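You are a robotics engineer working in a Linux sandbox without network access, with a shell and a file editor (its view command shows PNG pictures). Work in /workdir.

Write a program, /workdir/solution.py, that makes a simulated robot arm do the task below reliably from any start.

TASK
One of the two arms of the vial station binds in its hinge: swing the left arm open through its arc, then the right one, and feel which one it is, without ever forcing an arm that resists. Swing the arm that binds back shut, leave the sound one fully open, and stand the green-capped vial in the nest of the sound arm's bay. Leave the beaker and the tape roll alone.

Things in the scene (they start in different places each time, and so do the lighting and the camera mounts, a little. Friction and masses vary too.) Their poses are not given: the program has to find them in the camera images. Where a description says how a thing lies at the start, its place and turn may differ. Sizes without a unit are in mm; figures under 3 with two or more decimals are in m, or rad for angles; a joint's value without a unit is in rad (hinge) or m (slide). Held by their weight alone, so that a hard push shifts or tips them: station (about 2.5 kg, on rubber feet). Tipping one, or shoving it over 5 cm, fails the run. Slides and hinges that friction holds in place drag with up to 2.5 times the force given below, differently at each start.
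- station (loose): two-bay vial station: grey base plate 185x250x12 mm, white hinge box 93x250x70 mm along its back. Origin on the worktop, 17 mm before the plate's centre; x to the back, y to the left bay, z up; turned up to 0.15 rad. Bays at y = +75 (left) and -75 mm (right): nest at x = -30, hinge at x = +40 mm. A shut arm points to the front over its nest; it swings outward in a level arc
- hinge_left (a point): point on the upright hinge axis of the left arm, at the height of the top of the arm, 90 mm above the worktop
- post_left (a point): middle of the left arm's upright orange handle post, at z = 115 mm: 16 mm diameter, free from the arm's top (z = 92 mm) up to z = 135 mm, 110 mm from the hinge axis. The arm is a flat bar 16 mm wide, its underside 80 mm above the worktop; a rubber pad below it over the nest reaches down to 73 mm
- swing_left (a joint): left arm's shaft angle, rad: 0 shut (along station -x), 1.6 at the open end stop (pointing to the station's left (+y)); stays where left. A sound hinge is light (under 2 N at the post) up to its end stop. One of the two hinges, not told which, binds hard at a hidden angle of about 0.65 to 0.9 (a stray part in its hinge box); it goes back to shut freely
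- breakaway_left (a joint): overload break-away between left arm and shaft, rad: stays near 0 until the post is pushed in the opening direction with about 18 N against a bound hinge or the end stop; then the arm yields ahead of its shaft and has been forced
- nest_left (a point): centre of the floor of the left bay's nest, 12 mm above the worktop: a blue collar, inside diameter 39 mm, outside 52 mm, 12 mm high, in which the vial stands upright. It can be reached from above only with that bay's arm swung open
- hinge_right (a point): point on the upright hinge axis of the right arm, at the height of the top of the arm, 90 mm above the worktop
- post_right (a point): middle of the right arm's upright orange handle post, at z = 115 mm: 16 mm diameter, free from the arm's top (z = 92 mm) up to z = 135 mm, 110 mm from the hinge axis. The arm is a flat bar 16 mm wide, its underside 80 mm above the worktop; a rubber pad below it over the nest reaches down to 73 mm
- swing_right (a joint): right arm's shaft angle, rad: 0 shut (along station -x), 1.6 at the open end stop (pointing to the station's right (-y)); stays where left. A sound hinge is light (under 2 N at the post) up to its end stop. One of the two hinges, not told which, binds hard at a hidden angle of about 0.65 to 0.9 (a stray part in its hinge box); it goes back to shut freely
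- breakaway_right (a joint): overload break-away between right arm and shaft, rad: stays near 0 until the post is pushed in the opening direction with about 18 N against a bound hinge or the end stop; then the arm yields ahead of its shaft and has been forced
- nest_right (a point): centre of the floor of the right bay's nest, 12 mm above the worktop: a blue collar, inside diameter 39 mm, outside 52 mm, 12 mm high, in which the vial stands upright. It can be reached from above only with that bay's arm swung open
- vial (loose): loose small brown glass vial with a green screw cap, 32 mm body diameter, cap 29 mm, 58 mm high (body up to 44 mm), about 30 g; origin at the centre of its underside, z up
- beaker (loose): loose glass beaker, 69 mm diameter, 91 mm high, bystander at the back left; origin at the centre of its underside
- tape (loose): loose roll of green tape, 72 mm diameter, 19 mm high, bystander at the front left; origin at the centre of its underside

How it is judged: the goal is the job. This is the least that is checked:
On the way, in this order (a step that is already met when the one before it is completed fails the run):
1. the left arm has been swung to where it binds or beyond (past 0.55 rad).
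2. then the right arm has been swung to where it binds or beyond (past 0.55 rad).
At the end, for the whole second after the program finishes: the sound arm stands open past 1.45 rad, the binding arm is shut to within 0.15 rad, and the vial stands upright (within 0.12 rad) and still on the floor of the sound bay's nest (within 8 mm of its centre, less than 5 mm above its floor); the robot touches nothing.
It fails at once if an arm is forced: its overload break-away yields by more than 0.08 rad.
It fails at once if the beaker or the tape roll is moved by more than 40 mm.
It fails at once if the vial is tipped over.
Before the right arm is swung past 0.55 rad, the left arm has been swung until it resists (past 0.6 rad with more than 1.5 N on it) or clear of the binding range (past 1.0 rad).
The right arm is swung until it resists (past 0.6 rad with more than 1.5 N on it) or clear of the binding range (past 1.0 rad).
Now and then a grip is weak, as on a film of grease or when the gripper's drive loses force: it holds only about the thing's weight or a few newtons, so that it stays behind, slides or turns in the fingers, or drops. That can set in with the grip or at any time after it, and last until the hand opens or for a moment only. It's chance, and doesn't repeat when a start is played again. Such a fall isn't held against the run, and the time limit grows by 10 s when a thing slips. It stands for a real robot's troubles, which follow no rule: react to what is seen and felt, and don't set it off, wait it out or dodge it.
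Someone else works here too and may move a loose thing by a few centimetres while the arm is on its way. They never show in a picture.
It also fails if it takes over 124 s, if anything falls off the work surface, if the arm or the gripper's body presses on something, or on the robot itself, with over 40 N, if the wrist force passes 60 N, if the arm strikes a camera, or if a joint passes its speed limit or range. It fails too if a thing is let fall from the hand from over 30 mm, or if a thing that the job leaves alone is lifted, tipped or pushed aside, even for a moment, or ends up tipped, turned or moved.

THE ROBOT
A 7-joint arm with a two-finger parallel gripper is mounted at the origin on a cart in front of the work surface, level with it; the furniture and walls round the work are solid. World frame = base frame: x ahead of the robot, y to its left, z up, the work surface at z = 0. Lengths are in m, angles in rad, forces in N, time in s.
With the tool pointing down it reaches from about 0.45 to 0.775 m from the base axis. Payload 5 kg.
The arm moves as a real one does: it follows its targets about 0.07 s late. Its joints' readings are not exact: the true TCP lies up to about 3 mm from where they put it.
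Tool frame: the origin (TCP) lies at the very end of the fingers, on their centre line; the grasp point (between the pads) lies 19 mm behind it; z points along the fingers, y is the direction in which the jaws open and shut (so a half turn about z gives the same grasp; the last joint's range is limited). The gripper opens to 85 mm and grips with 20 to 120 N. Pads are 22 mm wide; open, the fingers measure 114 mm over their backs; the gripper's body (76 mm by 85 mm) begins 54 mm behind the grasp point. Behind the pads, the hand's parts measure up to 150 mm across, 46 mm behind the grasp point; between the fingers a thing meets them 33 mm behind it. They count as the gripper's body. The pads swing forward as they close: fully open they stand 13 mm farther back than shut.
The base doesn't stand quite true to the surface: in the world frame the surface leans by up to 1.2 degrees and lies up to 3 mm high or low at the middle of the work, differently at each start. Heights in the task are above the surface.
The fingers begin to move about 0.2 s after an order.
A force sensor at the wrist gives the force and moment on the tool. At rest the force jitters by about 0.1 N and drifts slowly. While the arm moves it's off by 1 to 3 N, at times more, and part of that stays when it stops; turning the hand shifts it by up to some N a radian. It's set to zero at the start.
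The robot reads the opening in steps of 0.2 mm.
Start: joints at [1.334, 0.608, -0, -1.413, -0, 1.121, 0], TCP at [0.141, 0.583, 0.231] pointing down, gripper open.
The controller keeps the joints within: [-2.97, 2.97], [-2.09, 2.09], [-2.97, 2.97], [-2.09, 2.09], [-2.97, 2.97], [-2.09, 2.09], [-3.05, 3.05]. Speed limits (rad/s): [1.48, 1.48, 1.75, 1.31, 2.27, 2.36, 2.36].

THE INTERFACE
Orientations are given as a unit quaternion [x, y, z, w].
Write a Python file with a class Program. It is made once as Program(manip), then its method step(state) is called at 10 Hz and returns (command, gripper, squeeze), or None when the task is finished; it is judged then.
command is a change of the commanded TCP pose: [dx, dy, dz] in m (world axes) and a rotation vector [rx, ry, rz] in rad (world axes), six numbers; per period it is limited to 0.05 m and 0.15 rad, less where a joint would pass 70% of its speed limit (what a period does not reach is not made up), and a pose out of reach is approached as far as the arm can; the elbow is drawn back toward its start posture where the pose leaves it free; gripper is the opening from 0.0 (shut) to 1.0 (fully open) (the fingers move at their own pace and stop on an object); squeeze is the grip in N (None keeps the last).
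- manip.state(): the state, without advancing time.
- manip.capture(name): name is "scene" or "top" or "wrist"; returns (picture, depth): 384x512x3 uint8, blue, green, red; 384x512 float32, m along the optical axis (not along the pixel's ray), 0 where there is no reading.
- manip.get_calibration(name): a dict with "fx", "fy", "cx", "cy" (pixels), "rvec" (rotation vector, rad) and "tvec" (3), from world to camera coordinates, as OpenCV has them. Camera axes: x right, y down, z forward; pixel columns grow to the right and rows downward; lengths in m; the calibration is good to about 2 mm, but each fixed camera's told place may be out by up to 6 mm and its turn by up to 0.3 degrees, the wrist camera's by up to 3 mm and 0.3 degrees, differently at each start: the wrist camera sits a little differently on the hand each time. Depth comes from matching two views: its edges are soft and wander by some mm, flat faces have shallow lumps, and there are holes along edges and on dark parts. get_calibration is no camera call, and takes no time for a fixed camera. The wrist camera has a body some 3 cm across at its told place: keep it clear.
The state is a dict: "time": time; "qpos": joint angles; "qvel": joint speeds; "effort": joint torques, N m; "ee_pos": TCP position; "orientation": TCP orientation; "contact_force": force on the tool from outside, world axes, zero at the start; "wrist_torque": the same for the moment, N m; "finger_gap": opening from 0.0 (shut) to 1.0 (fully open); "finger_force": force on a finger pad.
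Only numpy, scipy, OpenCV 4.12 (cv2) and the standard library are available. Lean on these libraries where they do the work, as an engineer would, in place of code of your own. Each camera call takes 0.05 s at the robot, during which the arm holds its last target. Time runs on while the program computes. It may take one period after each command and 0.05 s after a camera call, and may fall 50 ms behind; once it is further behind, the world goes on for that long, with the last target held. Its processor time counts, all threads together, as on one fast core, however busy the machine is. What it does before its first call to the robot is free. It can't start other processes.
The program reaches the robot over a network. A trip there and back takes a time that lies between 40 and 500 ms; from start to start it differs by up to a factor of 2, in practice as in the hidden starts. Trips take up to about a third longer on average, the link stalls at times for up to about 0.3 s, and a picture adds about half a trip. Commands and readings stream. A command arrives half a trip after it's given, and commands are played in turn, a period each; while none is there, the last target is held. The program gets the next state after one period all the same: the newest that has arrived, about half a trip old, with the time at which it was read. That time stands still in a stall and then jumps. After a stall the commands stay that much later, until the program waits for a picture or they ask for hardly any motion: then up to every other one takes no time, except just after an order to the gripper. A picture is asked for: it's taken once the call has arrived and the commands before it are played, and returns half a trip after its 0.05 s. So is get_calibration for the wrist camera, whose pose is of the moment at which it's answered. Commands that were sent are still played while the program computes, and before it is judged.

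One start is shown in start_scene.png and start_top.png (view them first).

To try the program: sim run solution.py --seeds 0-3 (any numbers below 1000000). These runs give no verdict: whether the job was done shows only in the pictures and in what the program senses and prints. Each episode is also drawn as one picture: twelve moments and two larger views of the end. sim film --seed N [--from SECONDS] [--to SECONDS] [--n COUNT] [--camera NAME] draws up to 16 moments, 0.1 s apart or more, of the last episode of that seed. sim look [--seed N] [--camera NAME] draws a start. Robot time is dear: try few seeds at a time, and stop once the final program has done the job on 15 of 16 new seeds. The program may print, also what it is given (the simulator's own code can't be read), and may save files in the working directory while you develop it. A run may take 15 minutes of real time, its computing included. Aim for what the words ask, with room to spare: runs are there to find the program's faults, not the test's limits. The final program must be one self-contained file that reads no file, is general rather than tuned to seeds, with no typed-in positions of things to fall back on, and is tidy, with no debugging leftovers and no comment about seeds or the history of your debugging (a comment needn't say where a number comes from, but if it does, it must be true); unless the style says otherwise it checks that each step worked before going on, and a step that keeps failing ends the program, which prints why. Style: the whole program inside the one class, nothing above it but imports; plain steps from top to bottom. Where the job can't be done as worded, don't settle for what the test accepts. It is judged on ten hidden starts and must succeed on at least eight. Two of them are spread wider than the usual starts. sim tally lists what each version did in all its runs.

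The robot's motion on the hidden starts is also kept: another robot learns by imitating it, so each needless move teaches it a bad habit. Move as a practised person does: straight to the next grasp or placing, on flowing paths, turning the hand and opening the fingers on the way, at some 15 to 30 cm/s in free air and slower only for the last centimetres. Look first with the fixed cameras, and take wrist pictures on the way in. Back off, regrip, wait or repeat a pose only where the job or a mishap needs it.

View /workdir/start_scene.png

View /workdir/start_top.png

```bash
cd /workdir; ls -la; sim --help; sim run --help; sim look --help; sim film --help; nproc; python3 -c "import numpy,scipy,cv2;print(numpy.__version__,scipy.__version__,cv2.__version__)"
```

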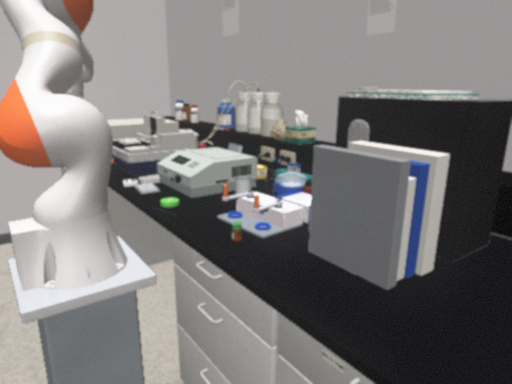

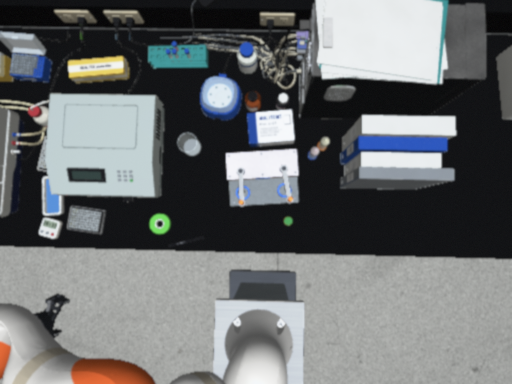

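```text
total 548
drwxr-xr-x  3 agent agent   4096 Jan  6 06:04 .
drwxr-xr-x 23 root  root    4096 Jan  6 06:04 ..
drwxr-xr-x  2 agent agent   4096 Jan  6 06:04 pics
-rw-r--r--  1 agent agent 303511 Jan  1  1970 start_scene.png
-rw-r--r--  1 agent agent 241343 Jan  1  1970 start_top.png
usage: sim [-h] {run,look,film,tally} ...

positional arguments:
  {run,look,film,tally}

options:
  -h, --help            show this help message and exit
usage: sim run [-h] [--seeds SEEDS] [--film] program

positional arguments:
  program

options:
  -h, --help     show this help message and exit
  --seeds SEEDS
  --film
usage: sim look [-h] [--seed SEED] [--camera CAMERA]

options:
  -h, --help       show this help message and exit
  --seed SEED
  --camera CAMERA
usage: sim film [-h] [--seed SEED] [--from START] [--to STOP] [--n N]
                [--camera CAMERA]

options:
  -h, --help       show this help message and exit
  --seed SEED
  --from START
  --to STOP
  --n N
  --camera CAMERA
4
2.3.5 1.16.1 4.12.0
```

```bash
cd /workdir; mkdir -p data; cat > probe.py <<'E'
import numpy as np, pickle, time, os
class Program:
    def __init__(s, m):
        s.m=m; d={}
        d['state']=m.state()
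        for n in ('top','scene','wrist'):
            d[n]=m.capture(n)+(m.get_calibration(n),)
            print(n, d[n][2], m.state()['time'])
        print(d['state'])
        i=len(os.listdir('/workdir/data'))
        pickle.dump(d,open(f'/workdir/data/p{i}.pkl','wb'))
    def step(s, st):
        return None
E
sim run probe.py --seeds 0-5; ls data pics
```

```text
seed 0: ran (3.0 s)
  peaks (forces smoothed over 0.04 s; joint_speed as a share of its limit): {'wrist_N': 0.03, 'joint_speed': 0.0}
  printed:
    top {'fx': 390.75033555904844, 'fy': 390.75033555904844, 'cx': 261.7267751177228, 'cy': 188.90203302610306, 'rvec': array([ 2.16266963, -2.15802994,  0.10891464]), 'tvec': array([0.0072791 , 0.578336  , 1.34839392])} 0.325
    scene {'fx': 380.80359964535415, 'fy': 380.80359964535415, 'cx': 257.1375604292249, 'cy': 194.13706983743998, 'rvec': array([ 1.76899855, -0.58636785,  0.39074318]), 'tvec': array([-0.45731974,  0.19145733,  1.02705786])} 0.825
    wrist {'fx': 412.7847668106598, 'fy': 412.7847668106598, 'cx': 255.89561723361592, 'cy': 195.50827155058204, 'rvec': array([-2.85172416,  0.34069494,  0.04845322]), 'tvec': array([-0.01147503,  0.54461234,  0.53866881])} 1.5667
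    {'time': 0.0, 'qpos': array([ 1.33398435e+00,  6.07791498e-01,  2.98759354e-05, -1.41319372e+00,
            5.83112170e-08,  1.12055923e+00,  2.95332834e-05]), 'qvel': array([-0.00106822, -0.00051191, -0.0007315 ,  0.00010262,  0.0004564 ,
            0.00226918,  0.00016447]), 'effort': array([-2.21467861e-01, -5.86440382e+01, -6.41025457e-01,  2.37259983e+01,
           -6.69402377e-01,  3.50216944e-02,  3.13573455e-02]), 'ee_pos': array([0.14074732, 0.58326223, 0.23132846]), 'orientation': array([ 7.85687490e-01,  6.18623607e-01,  1.36426314e-05, -2.16333220e-05]), 'contact_force': array([0., 0., 0.]), 'wrist_torque': array([-0.00159075, -0.00102896, -0.00239274]), 'finger_force': 0.0, 'finger_gap': 1.0005152224824356}
seed 1: ran (3.33 s)
  peaks (forces smoothed over 0.04 s; joint_speed as a share of its limit): {'wrist_N': 0.03, 'joint_speed': 0.0}
  printed:
    top {'fx': 390.75033555904844, 'fy': 390.75033555904844, 'cx': 261.7267751177228, 'cy': 188.90203302610306, 'rvec': array([ 2.16869846, -2.21015403,  0.08365878]), 'tvec': array([0.00156085, 0.54485426, 1.36391388])} 0.375
    scene {'fx': 380.80359964535415, 'fy': 380.80359964535415, 'cx': 257.1375604292249, 'cy': 194.13706983743998, 'rvec': array([ 1.79713056, -0.57949655,  0.40604803]), 'tvec': array([-0.47313072,  0.19111789,  1.00310876])} 0.9333
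    wrist {'fx': 412.7847668106598, 'fy': 412.7847668106598, 'cx': 255.89561723361592, 'cy': 195.50827155058204, 'rvec': array([-2.85172407,  0.34069495,  0.04845316]), 'tvec': array([-0.01147252,  0.54461301,  0.538667  ])} 1.85
    {'time': 0.0, 'qpos': array([ 1.33400339e+00,  6.07808805e-01,  3.57428238e-06, -1.41321256e+00,
            5.26293195e-06,  1.12060936e+00, -7.86665864e-06]), 'qvel': array([-7.86171724e-04,  3.17916588e-05,  1.03584994e-03,  1.02446795e-03,
            7.17344276e-04,  7.57076149e-04,  3.69876218e-04]), 'effort': array([-9.75839956e-01, -5.80608136e+01, -9.74930564e-01,  2.39883750e+01,
           -6.76235493e-01,  4.66992351e-03,  3.08373571e-02]), 'ee_pos': array([0.14074319, 0.58323632, 0.23131129]), 'orientation': array([ 7.85677413e-01,  6.18636405e-01, -1.70554530e-05,  9.11462272e-06]), 'contact_force': array([0., 0., 0.]), 'wrist_torque': array([ 0.00236118, -0.00540228,  0.00159832]), 'finger_force': 0.0, 'finger_gap': 1.0005152224824356}
seed 2: ran (2.78 s)
  peaks (forces smoothed over 0.04 s; joint_speed as a share of its limit): {'wrist_N': 0.03, 'joint_speed': 0.0}
  printed:
    top {'fx': 390.75033555904844, 'fy': 390.75033555904844, 'cx': 261.7267751177228, 'cy': 188.90203302610306, 'rvec': array([ 2.12300634, -2.18848702,  0.09934989]), 'tvec': array([0.01338796, 0.56180515, 1.37067103])} 0.3
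    scene {'fx': 380.80359964535415, 'fy': 380.80359964535415, 'cx': 257.1375604292249, 'cy': 194.13706983743998, 'rvec': array([ 1.78495602, -0.55979823,  0.4208063 ]), 'tvec': array([-0.46582253,  0.16873277,  1.02963732])} 0.6917
    wrist {'fx': 412.7847668106598, 'fy': 412.7847668106598, 'cx': 255.89561723361592, 'cy': 195.50827155058204, 'rvec': array([-2.8517244 ,  0.34069455,  0.04845311]), 'tvec': array([-0.01146545,  0.54461581,  0.53866317])} 1.375
    {'time': 0.0, 'qpos': array([ 1.33402882e+00,  6.07809416e-01,  1.57143273e-05, -1.41319542e+00,
           -1.53993482e-05,  1.12062442e+00,  4.70686592e-06]), 'qvel': array([ 0.00057615,  0.00049605,  0.00072313, -0.00017357,  0.00061682,
            0.0009005 ,  0.00018932]), 'effort': array([-4.41836088e-02, -5.87609744e+01, -5.94255655e-01,  2.36732436e+01,
           -6.51151069e-01,  4.70314092e-02, -5.45683128e-03]), 'ee_pos': array([0.14072792, 0.58324364, 0.2313171 ]), 'orientation': array([ 7.85667573e-01,  6.18648902e-01, -1.28639898e-05,  1.32420320e-05]), 'contact_force': array([0., 0., 0.]), 'wrist_torque': array([ 0.00059466,  0.00310236, -0.00168966]), 'finger_force': 0.0, 'finger_gap': 1.0005152224824356}
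seed 3: ran (2.64 s)
  peaks (forces smoothed over 0.04 s; joint_speed as a share of its limit): {'wrist_N': 0.02, 'joint_speed': 0.0}
  printed:
    top {'fx': 390.75033555904844, 'fy': 390.75033555904844, 'cx': 261.7267751177228, 'cy': 188.90203302610306, 'rvec': array([ 2.14491272, -2.17274238,  0.11259942]), 'tvec': array([0.00296479, 0.55672797, 1.36081152])} 0.275
    scene {'fx': 380.80359964535415, 'fy': 380.80359964535415, 'cx': 257.1375604292249, 'cy': 194.13706983743998, 'rvec': array([ 1.79323059, -0.51393511,  0.44505632]), 'tvec': array([-0.45793913,  0.15987867,  1.01852786])} 0.6167
    wrist {'fx': 412.7847668106598, 'fy': 412.7847668106598, 'cx': 255.89561723361592, 'cy': 195.50827155058204, 'rvec': array([-2.85172413,  0.34069487,  0.04845311]), 'tvec': array([-0.01147208,  0.54461392,  0.53866822])} 1.2417
    {'time': 0.0, 'qpos': array([ 1.33401047e+00,  6.07806087e-01, -3.22242661e-06, -1.41319755e+00,
            3.08034836e-05,  1.12059954e+00,  1.08147360e-05]), 'qvel': array([-4.28512244e-05,  2.36466569e-04, -9.81235968e-05, -1.04891494e-03,
           -1.92722303e-04, -7.16571753e-04, -1.37185645e-04]), 'effort': array([ 1.02963275e+00, -5.85951174e+01, -7.67136135e-02,  2.37002890e+01,
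           -6.08706334e-01,  5.52035214e-02,  3.77698413e-02]), 'ee_pos': array([0.14073854, 0.58324814, 0.23131833]), 'orientation': array([ 7.85686165e-01,  6.18625291e-01, -1.21437495e-05, -6.91683944e-06]), 'contact_force': array([0., 0., 0.]), 'wrist_torque': array([-0.00157147, -0.00218463, -0.00334067]), 'finger_force': 0.0, 'finger_gap': 1.0005152224824356}
seed 4: ran (3.45 s)
  peaks (forces smoothed over 0.04 s; joint_speed as a share of its limit): {'wrist_N': 0.03, 'joint_speed': 0.0}
  printed:
    top {'fx': 390.75033555904844, 'fy': 390.75033555904844, 'cx': 261.7267751177228, 'cy': 188.90203302610306, 'rvec': array([ 2.13869064, -2.20784414,  0.12146509]), 'tvec': array([0.00766798, 0.58411365, 1.34494121])} 0.375
    scene {'fx': 380.80359964535415, 'fy': 380.80359964535415, 'cx': 257.1375604292249, 'cy': 194.13706983743998, 'rvec': array([ 1.82542464, -0.57942957,  0.41199999]), 'tvec': array([-0.46990896,  0.18227575,  1.01279789])} 1.05
    wrist {'fx': 412.7847668106598, 'fy': 412.7847668106598, 'cx': 255.89561723361592, 'cy': 195.50827155058204, 'rvec': array([-2.85172421,  0.34069446,  0.04845322]), 'tvec': array([-0.01147375,  0.54461226,  0.53866681])} 2.0
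    {'time': 0.0, 'qpos': array([ 1.33400782e+00,  6.07809568e-01,  1.03618588e-05, -1.41318241e+00,
            9.32183726e-06,  1.12059810e+00, -3.04367252e-05]), 'qvel': array([-1.93881583e-04, -4.45194644e-04, -3.68664469e-04,  2.70254572e-04,
            4.47340410e-04, -3.64044459e-04,  8.20181397e-05]), 'effort': array([-6.62811396e-01, -5.80779483e+01, -8.73712345e-01,  2.39734895e+01,
           -7.00835603e-01,  3.52738321e-02, -1.35204005e-02]), 'ee_pos': array([0.14073992, 0.58325517, 0.23132169]), 'orientation': array([ 7.85667883e-01,  6.18648509e-01, -3.41518105e-06, -6.41792190e-06]), 'contact_force': array([0., 0., 0.]), 'wrist_torque': array([ 0.00620503, -0.00445671,  0.00666349]), 'finger_force': 0.0, 'finger_gap': 1.0005152224824356}
seed 5: ran (3.5 s, 0.06 s of it while the program computed)
  peaks (forces smoothed over 0.04 s; joint_speed as a share of its limit): {'wrist_N': 0.03, 'joint_speed': 0.0}
  printed:
    top {'fx': 390.75033555904844, 'fy': 390.75033555904844, 'cx': 261.7267751177228, 'cy': 188.90203302610306, 'rvec': array([ 2.13029299, -2.17584195,  0.11328171]), 'tvec': array([0.00481939, 0.56861085, 1.36566559])} 0.5417
    scene {'fx': 380.80359964535415, 'fy': 380.80359964535415, 'cx': 257.1375604292249, 'cy': 194.13706983743998, 'rvec': array([ 1.75433059, -0.58251439,  0.41448867]), 'tvec': array([-0.46317653,  0.20377685,  0.99247124])} 1.1
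    wrist {'fx': 412.7847668106598, 'fy': 412.7847668106598, 'cx': 255.89561723361592, 'cy': 195.50827155058204, 'rvec': array([-2.85172434,  0.34069478,  0.0484534 ]), 'tvec': array([-0.01146686,  0.54461549,  0.53866466])} 2.0417
    {'time': 0.0, 'qpos': array([ 1.33401187e+00,  6.07789483e-01,  5.42404707e-06, -1.41322652e+00,
            1.28048036e-05,  1.12057433e+00, -3.61256521e-05]), 'qvel': array([-0.00063021, -0.00065118,  0.00040774,  0.00023927,  0.00046826,
           -0.00176233, -0.00061791]), 'effort': array([-2.77708815e-01, -5.88775216e+01, -6.83773485e-01,  2.35925234e+01,
           -6.84083953e-01,  4.52930951e-02,  4.52205056e-02]), 'ee_pos': array([0.14073674, 0.58324443, 0.23131786]), 'orientation': array([ 7.85666595e-01,  6.18650144e-01, -3.61047563e-06, -6.46516155e-06]), 'contact_force': array([0., 0., 0.]), 'wrist_torque': array([-0.0005244 ,  0.00140364,  0.00225005]), 'finger_force': 0.0, 'finger_gap': 1.0005152224824356}
6 run
data:
p0.pkl
p1.pkl
p2.pkl
p3.pkl
p4.pkl
p5.pkl

pics:
```

```bash
cd /workdir; cat > v.py <<'E'
import pickle,numpy as np,cv2
from scipy.spatial.transform import Rotation as R
rows=[]
for i in range(6):
    d=pickle.load(open(f'data/p{i}.pkl','rb'))
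    im,dep,c=d['top']
    a=cv2.resize(im[110:260,180:360],None,fx=3,fy=3,interpolation=cv2.INTER_CUBIC)
    Rm=R.from_rotvec(c['rvec']).as_matrix();t=c['tvec']
    v,u=np.mgrid[:384,:512]
    P=(np.dstack([(u-c['cx'])/c['fx']*dep,(v-c['cy'])/c['fy']*dep,dep])-t)@Rm
    z=np.clip((P[...,2]+.02)/.18*255,0,255).astype('u1');z=cv2.applyColorMap(z,cv2.COLORMAP_JET);z[dep==0]=0
    b=cv2.resize(z[110:260,180:360],None,fx=3,fy=3,interpolation=cv2.INTER_NEAREST)
    rows.append(np.vstack([a,b]))
    for n in ('top','scene','wrist'):
        c=d[n][2];Rm=R.from_rotvec(c['rvec']).as_matrix();print(n,-Rm.T@c['tvec'])
cv2.imwrite('a.png',np.hstack(rows[:3]));cv2.imwrite('b.png',np.hstack(rows[3:]))
st=d['state'];Rt=R.from_quat(st['orientation']).as_matrix()
print(Rt);print(Rt.T@(-Rm.T@c['tvec']-st['ee_pos']));print(Rt.T@Rm.T)
cv2.imwrite('c.png',np.hstack([d['wrist'][0],cv2.resize(d['scene'][0][150:270,180:340],(512,384),interpolation=cv2.INTER_CUBIC)]))
E
python3 v.py
```

View /workdir/a.png

View /workdir/b.png

View /workdir/c.png

```text
top [ 0.40722664 -0.02690362  1.42407374]
scene [-0.1553683  -1.04081816  0.44516585]
wrist [0.16936028 0.64735758 0.37301623]
top [ 0.39934431 -0.0157226   1.41493453]
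scene [-0.15324638 -1.02546716  0.44452345]
wrist [0.16936677 0.64735561 0.37302144]
top [ 0.42667839 -0.00454441  1.40378651]
scene [-0.14894957 -1.0392442   0.44545553]
wrist [0.16936938 0.64735356 0.37302245]
top [0.44911034 0.00192158 1.39836543]
scene [-0.12526727 -1.01533247  0.4690565 ]
wrist [0.16936697 0.64735434 0.37302047]
top [0.44423975 0.00451049 1.39740656]
scene [-0.13252742 -1.00966895  0.49275099]
wrist [0.16936779 0.64735332 0.37302054]
top [ 0.401773   -0.02531719  1.42348921]
scene [-0.14393197 -1.01387705  0.43862693]
wrist [0.16936186 0.64735731 0.37301771]
[[ 2.34543998e-01  9.72105505e-01 -1.36726064e-05]
 [ 9.72105505e-01 -2.34543998e-01  5.69168039e-06]
 [ 2.32608606e-06 -1.46261655e-05 -1.00000000e+00]]
[ 0.06903866  0.01278727 -0.14169988]
[[-1.24683009e-03 -9.63430300e-01 -2.67956157e-01]
 [ 9.99998334e-01 -8.43974980e-04 -1.61861159e-03]
 [ 1.33327116e-03 -2.67957728e-01  9.63429747e-01]]
```

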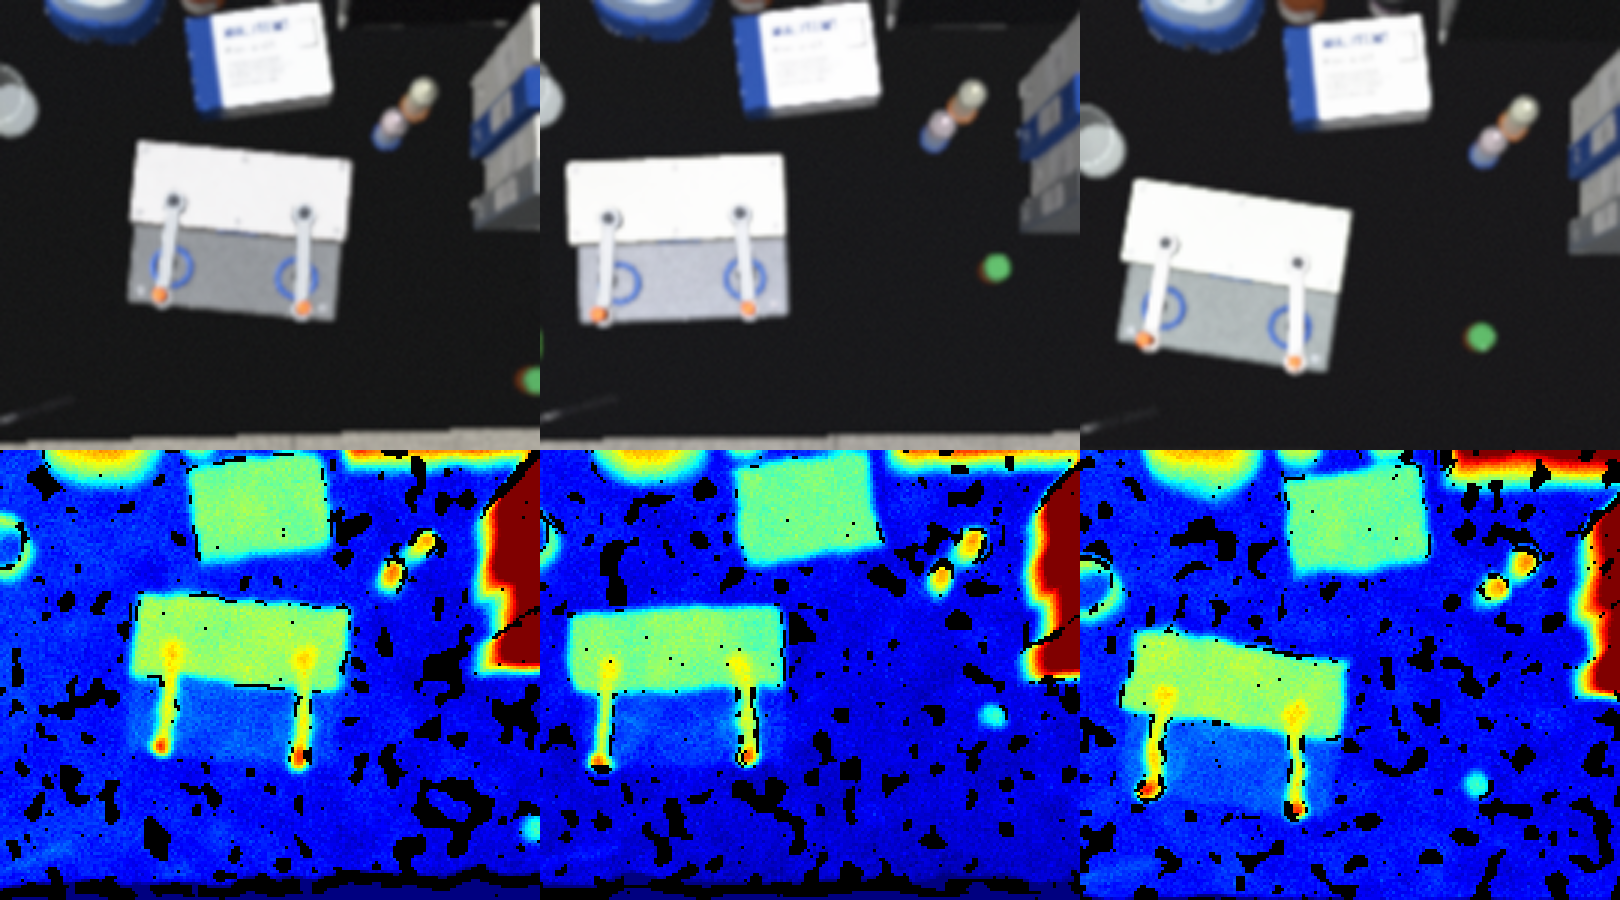

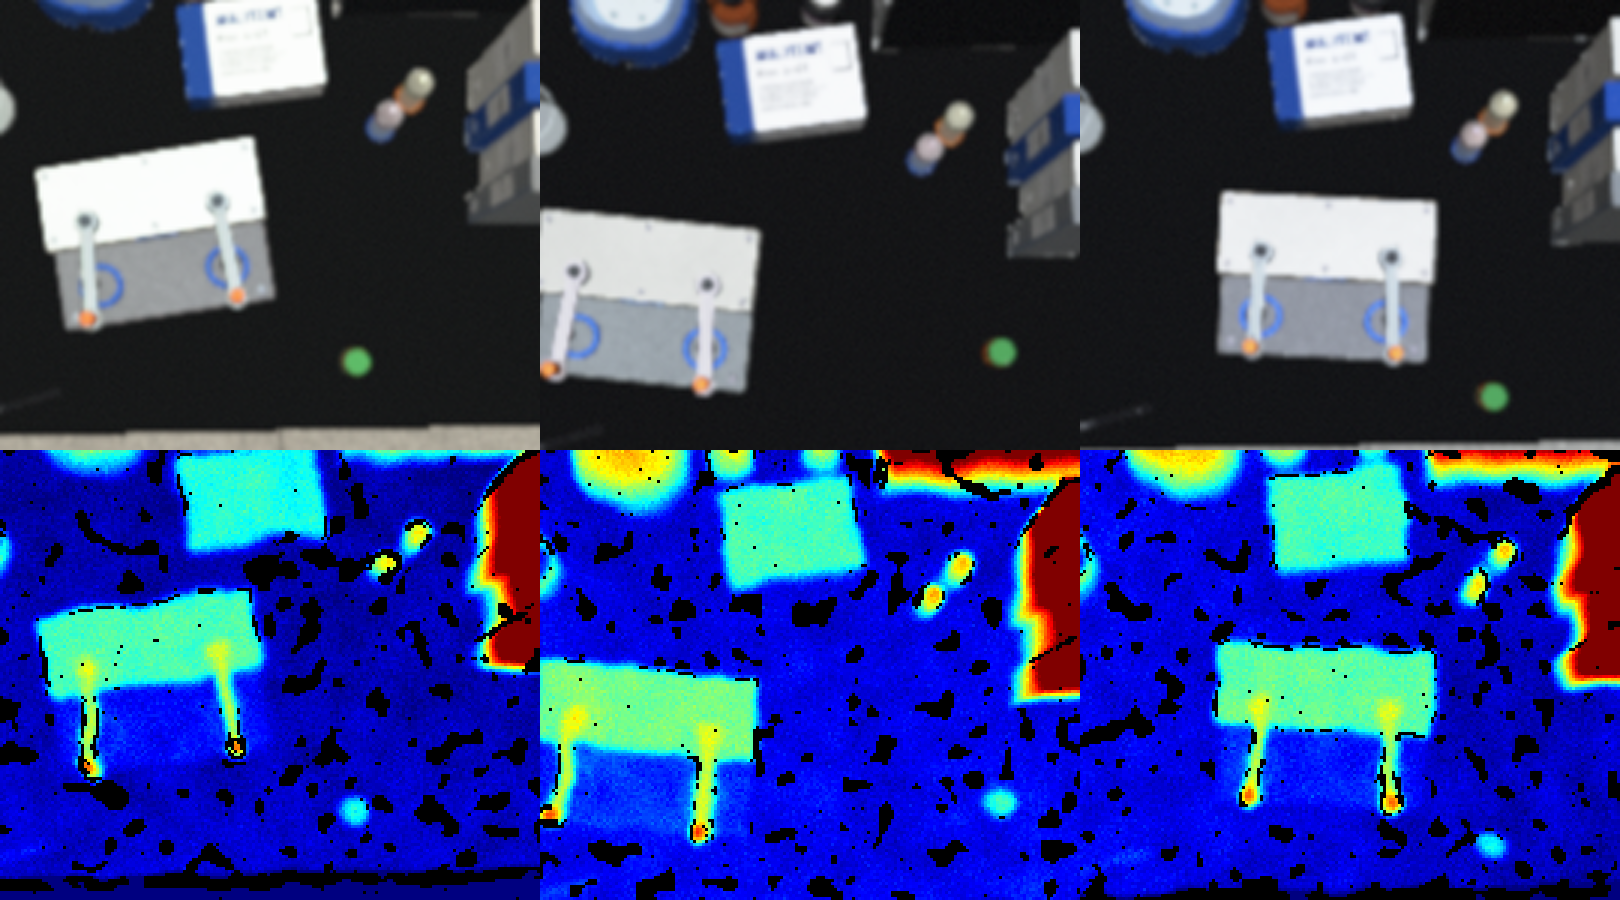

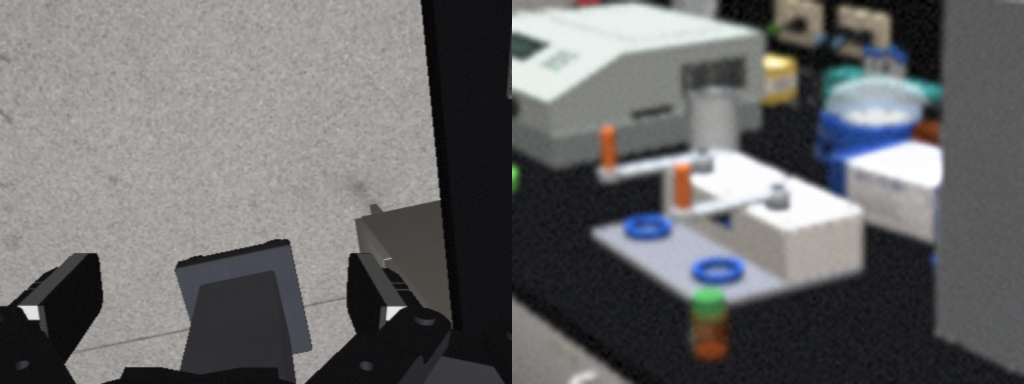

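```bash
cd /workdir; cat > v2.py <<'E'
import pickle,numpy as np,cv2
from scipy.spatial.transform import Rotation as R
import matplotlib; matplotlib.use('Agg'); import matplotlib.pyplot as plt
fig,ax=plt.subplots(2,2,figsize=(18,12))
for k,i in enumerate((0,4)):
    d=pickle.load(open(f'data/p{i}.pkl','rb'))
    im,dep,c=d['top']
    Rm=R.from_rotvec(c['rvec']).as_matrix();t=c['tvec']
    v,u=np.mgrid[:384,:512]
    P=(np.dstack([(u-c['cx'])/c['fx']*dep,(v-c['cy'])/c['fy']*dep,dep])-t)@Rm
    m=(dep>0)&(P[...,2]>-.05)
    ax[k,0].scatter(-P[m][:,1],P[m][:,0],c=im[m][:,::-1]/255,s=6)
    s=ax[k,1].scatter(-P[m][:,1],P[m][:,0],c=P[m][:,2],s=6,cmap='jet',vmin=0,vmax=.35);plt.colorbar(s)
    for a in ax[k]: a.set_xlim(-.7,.7);a.set_ylim(.2,1.1);a.set_aspect(1);a.grid()
plt.tight_layout();plt.savefig('a.png',dpi=90)
E
python3 v2.py
```

View /workdir/a.png

```text
Traceback (most recent call last):
  File "/workdir/v2.py", line 3, in <module>
    import matplotlib; matplotlib.use('Agg'); import matplotlib.pyplot as plt
    ^^^^^^^^^^^^^^^^^
ModuleNotFoundError: No module named 'matplotlib'
```

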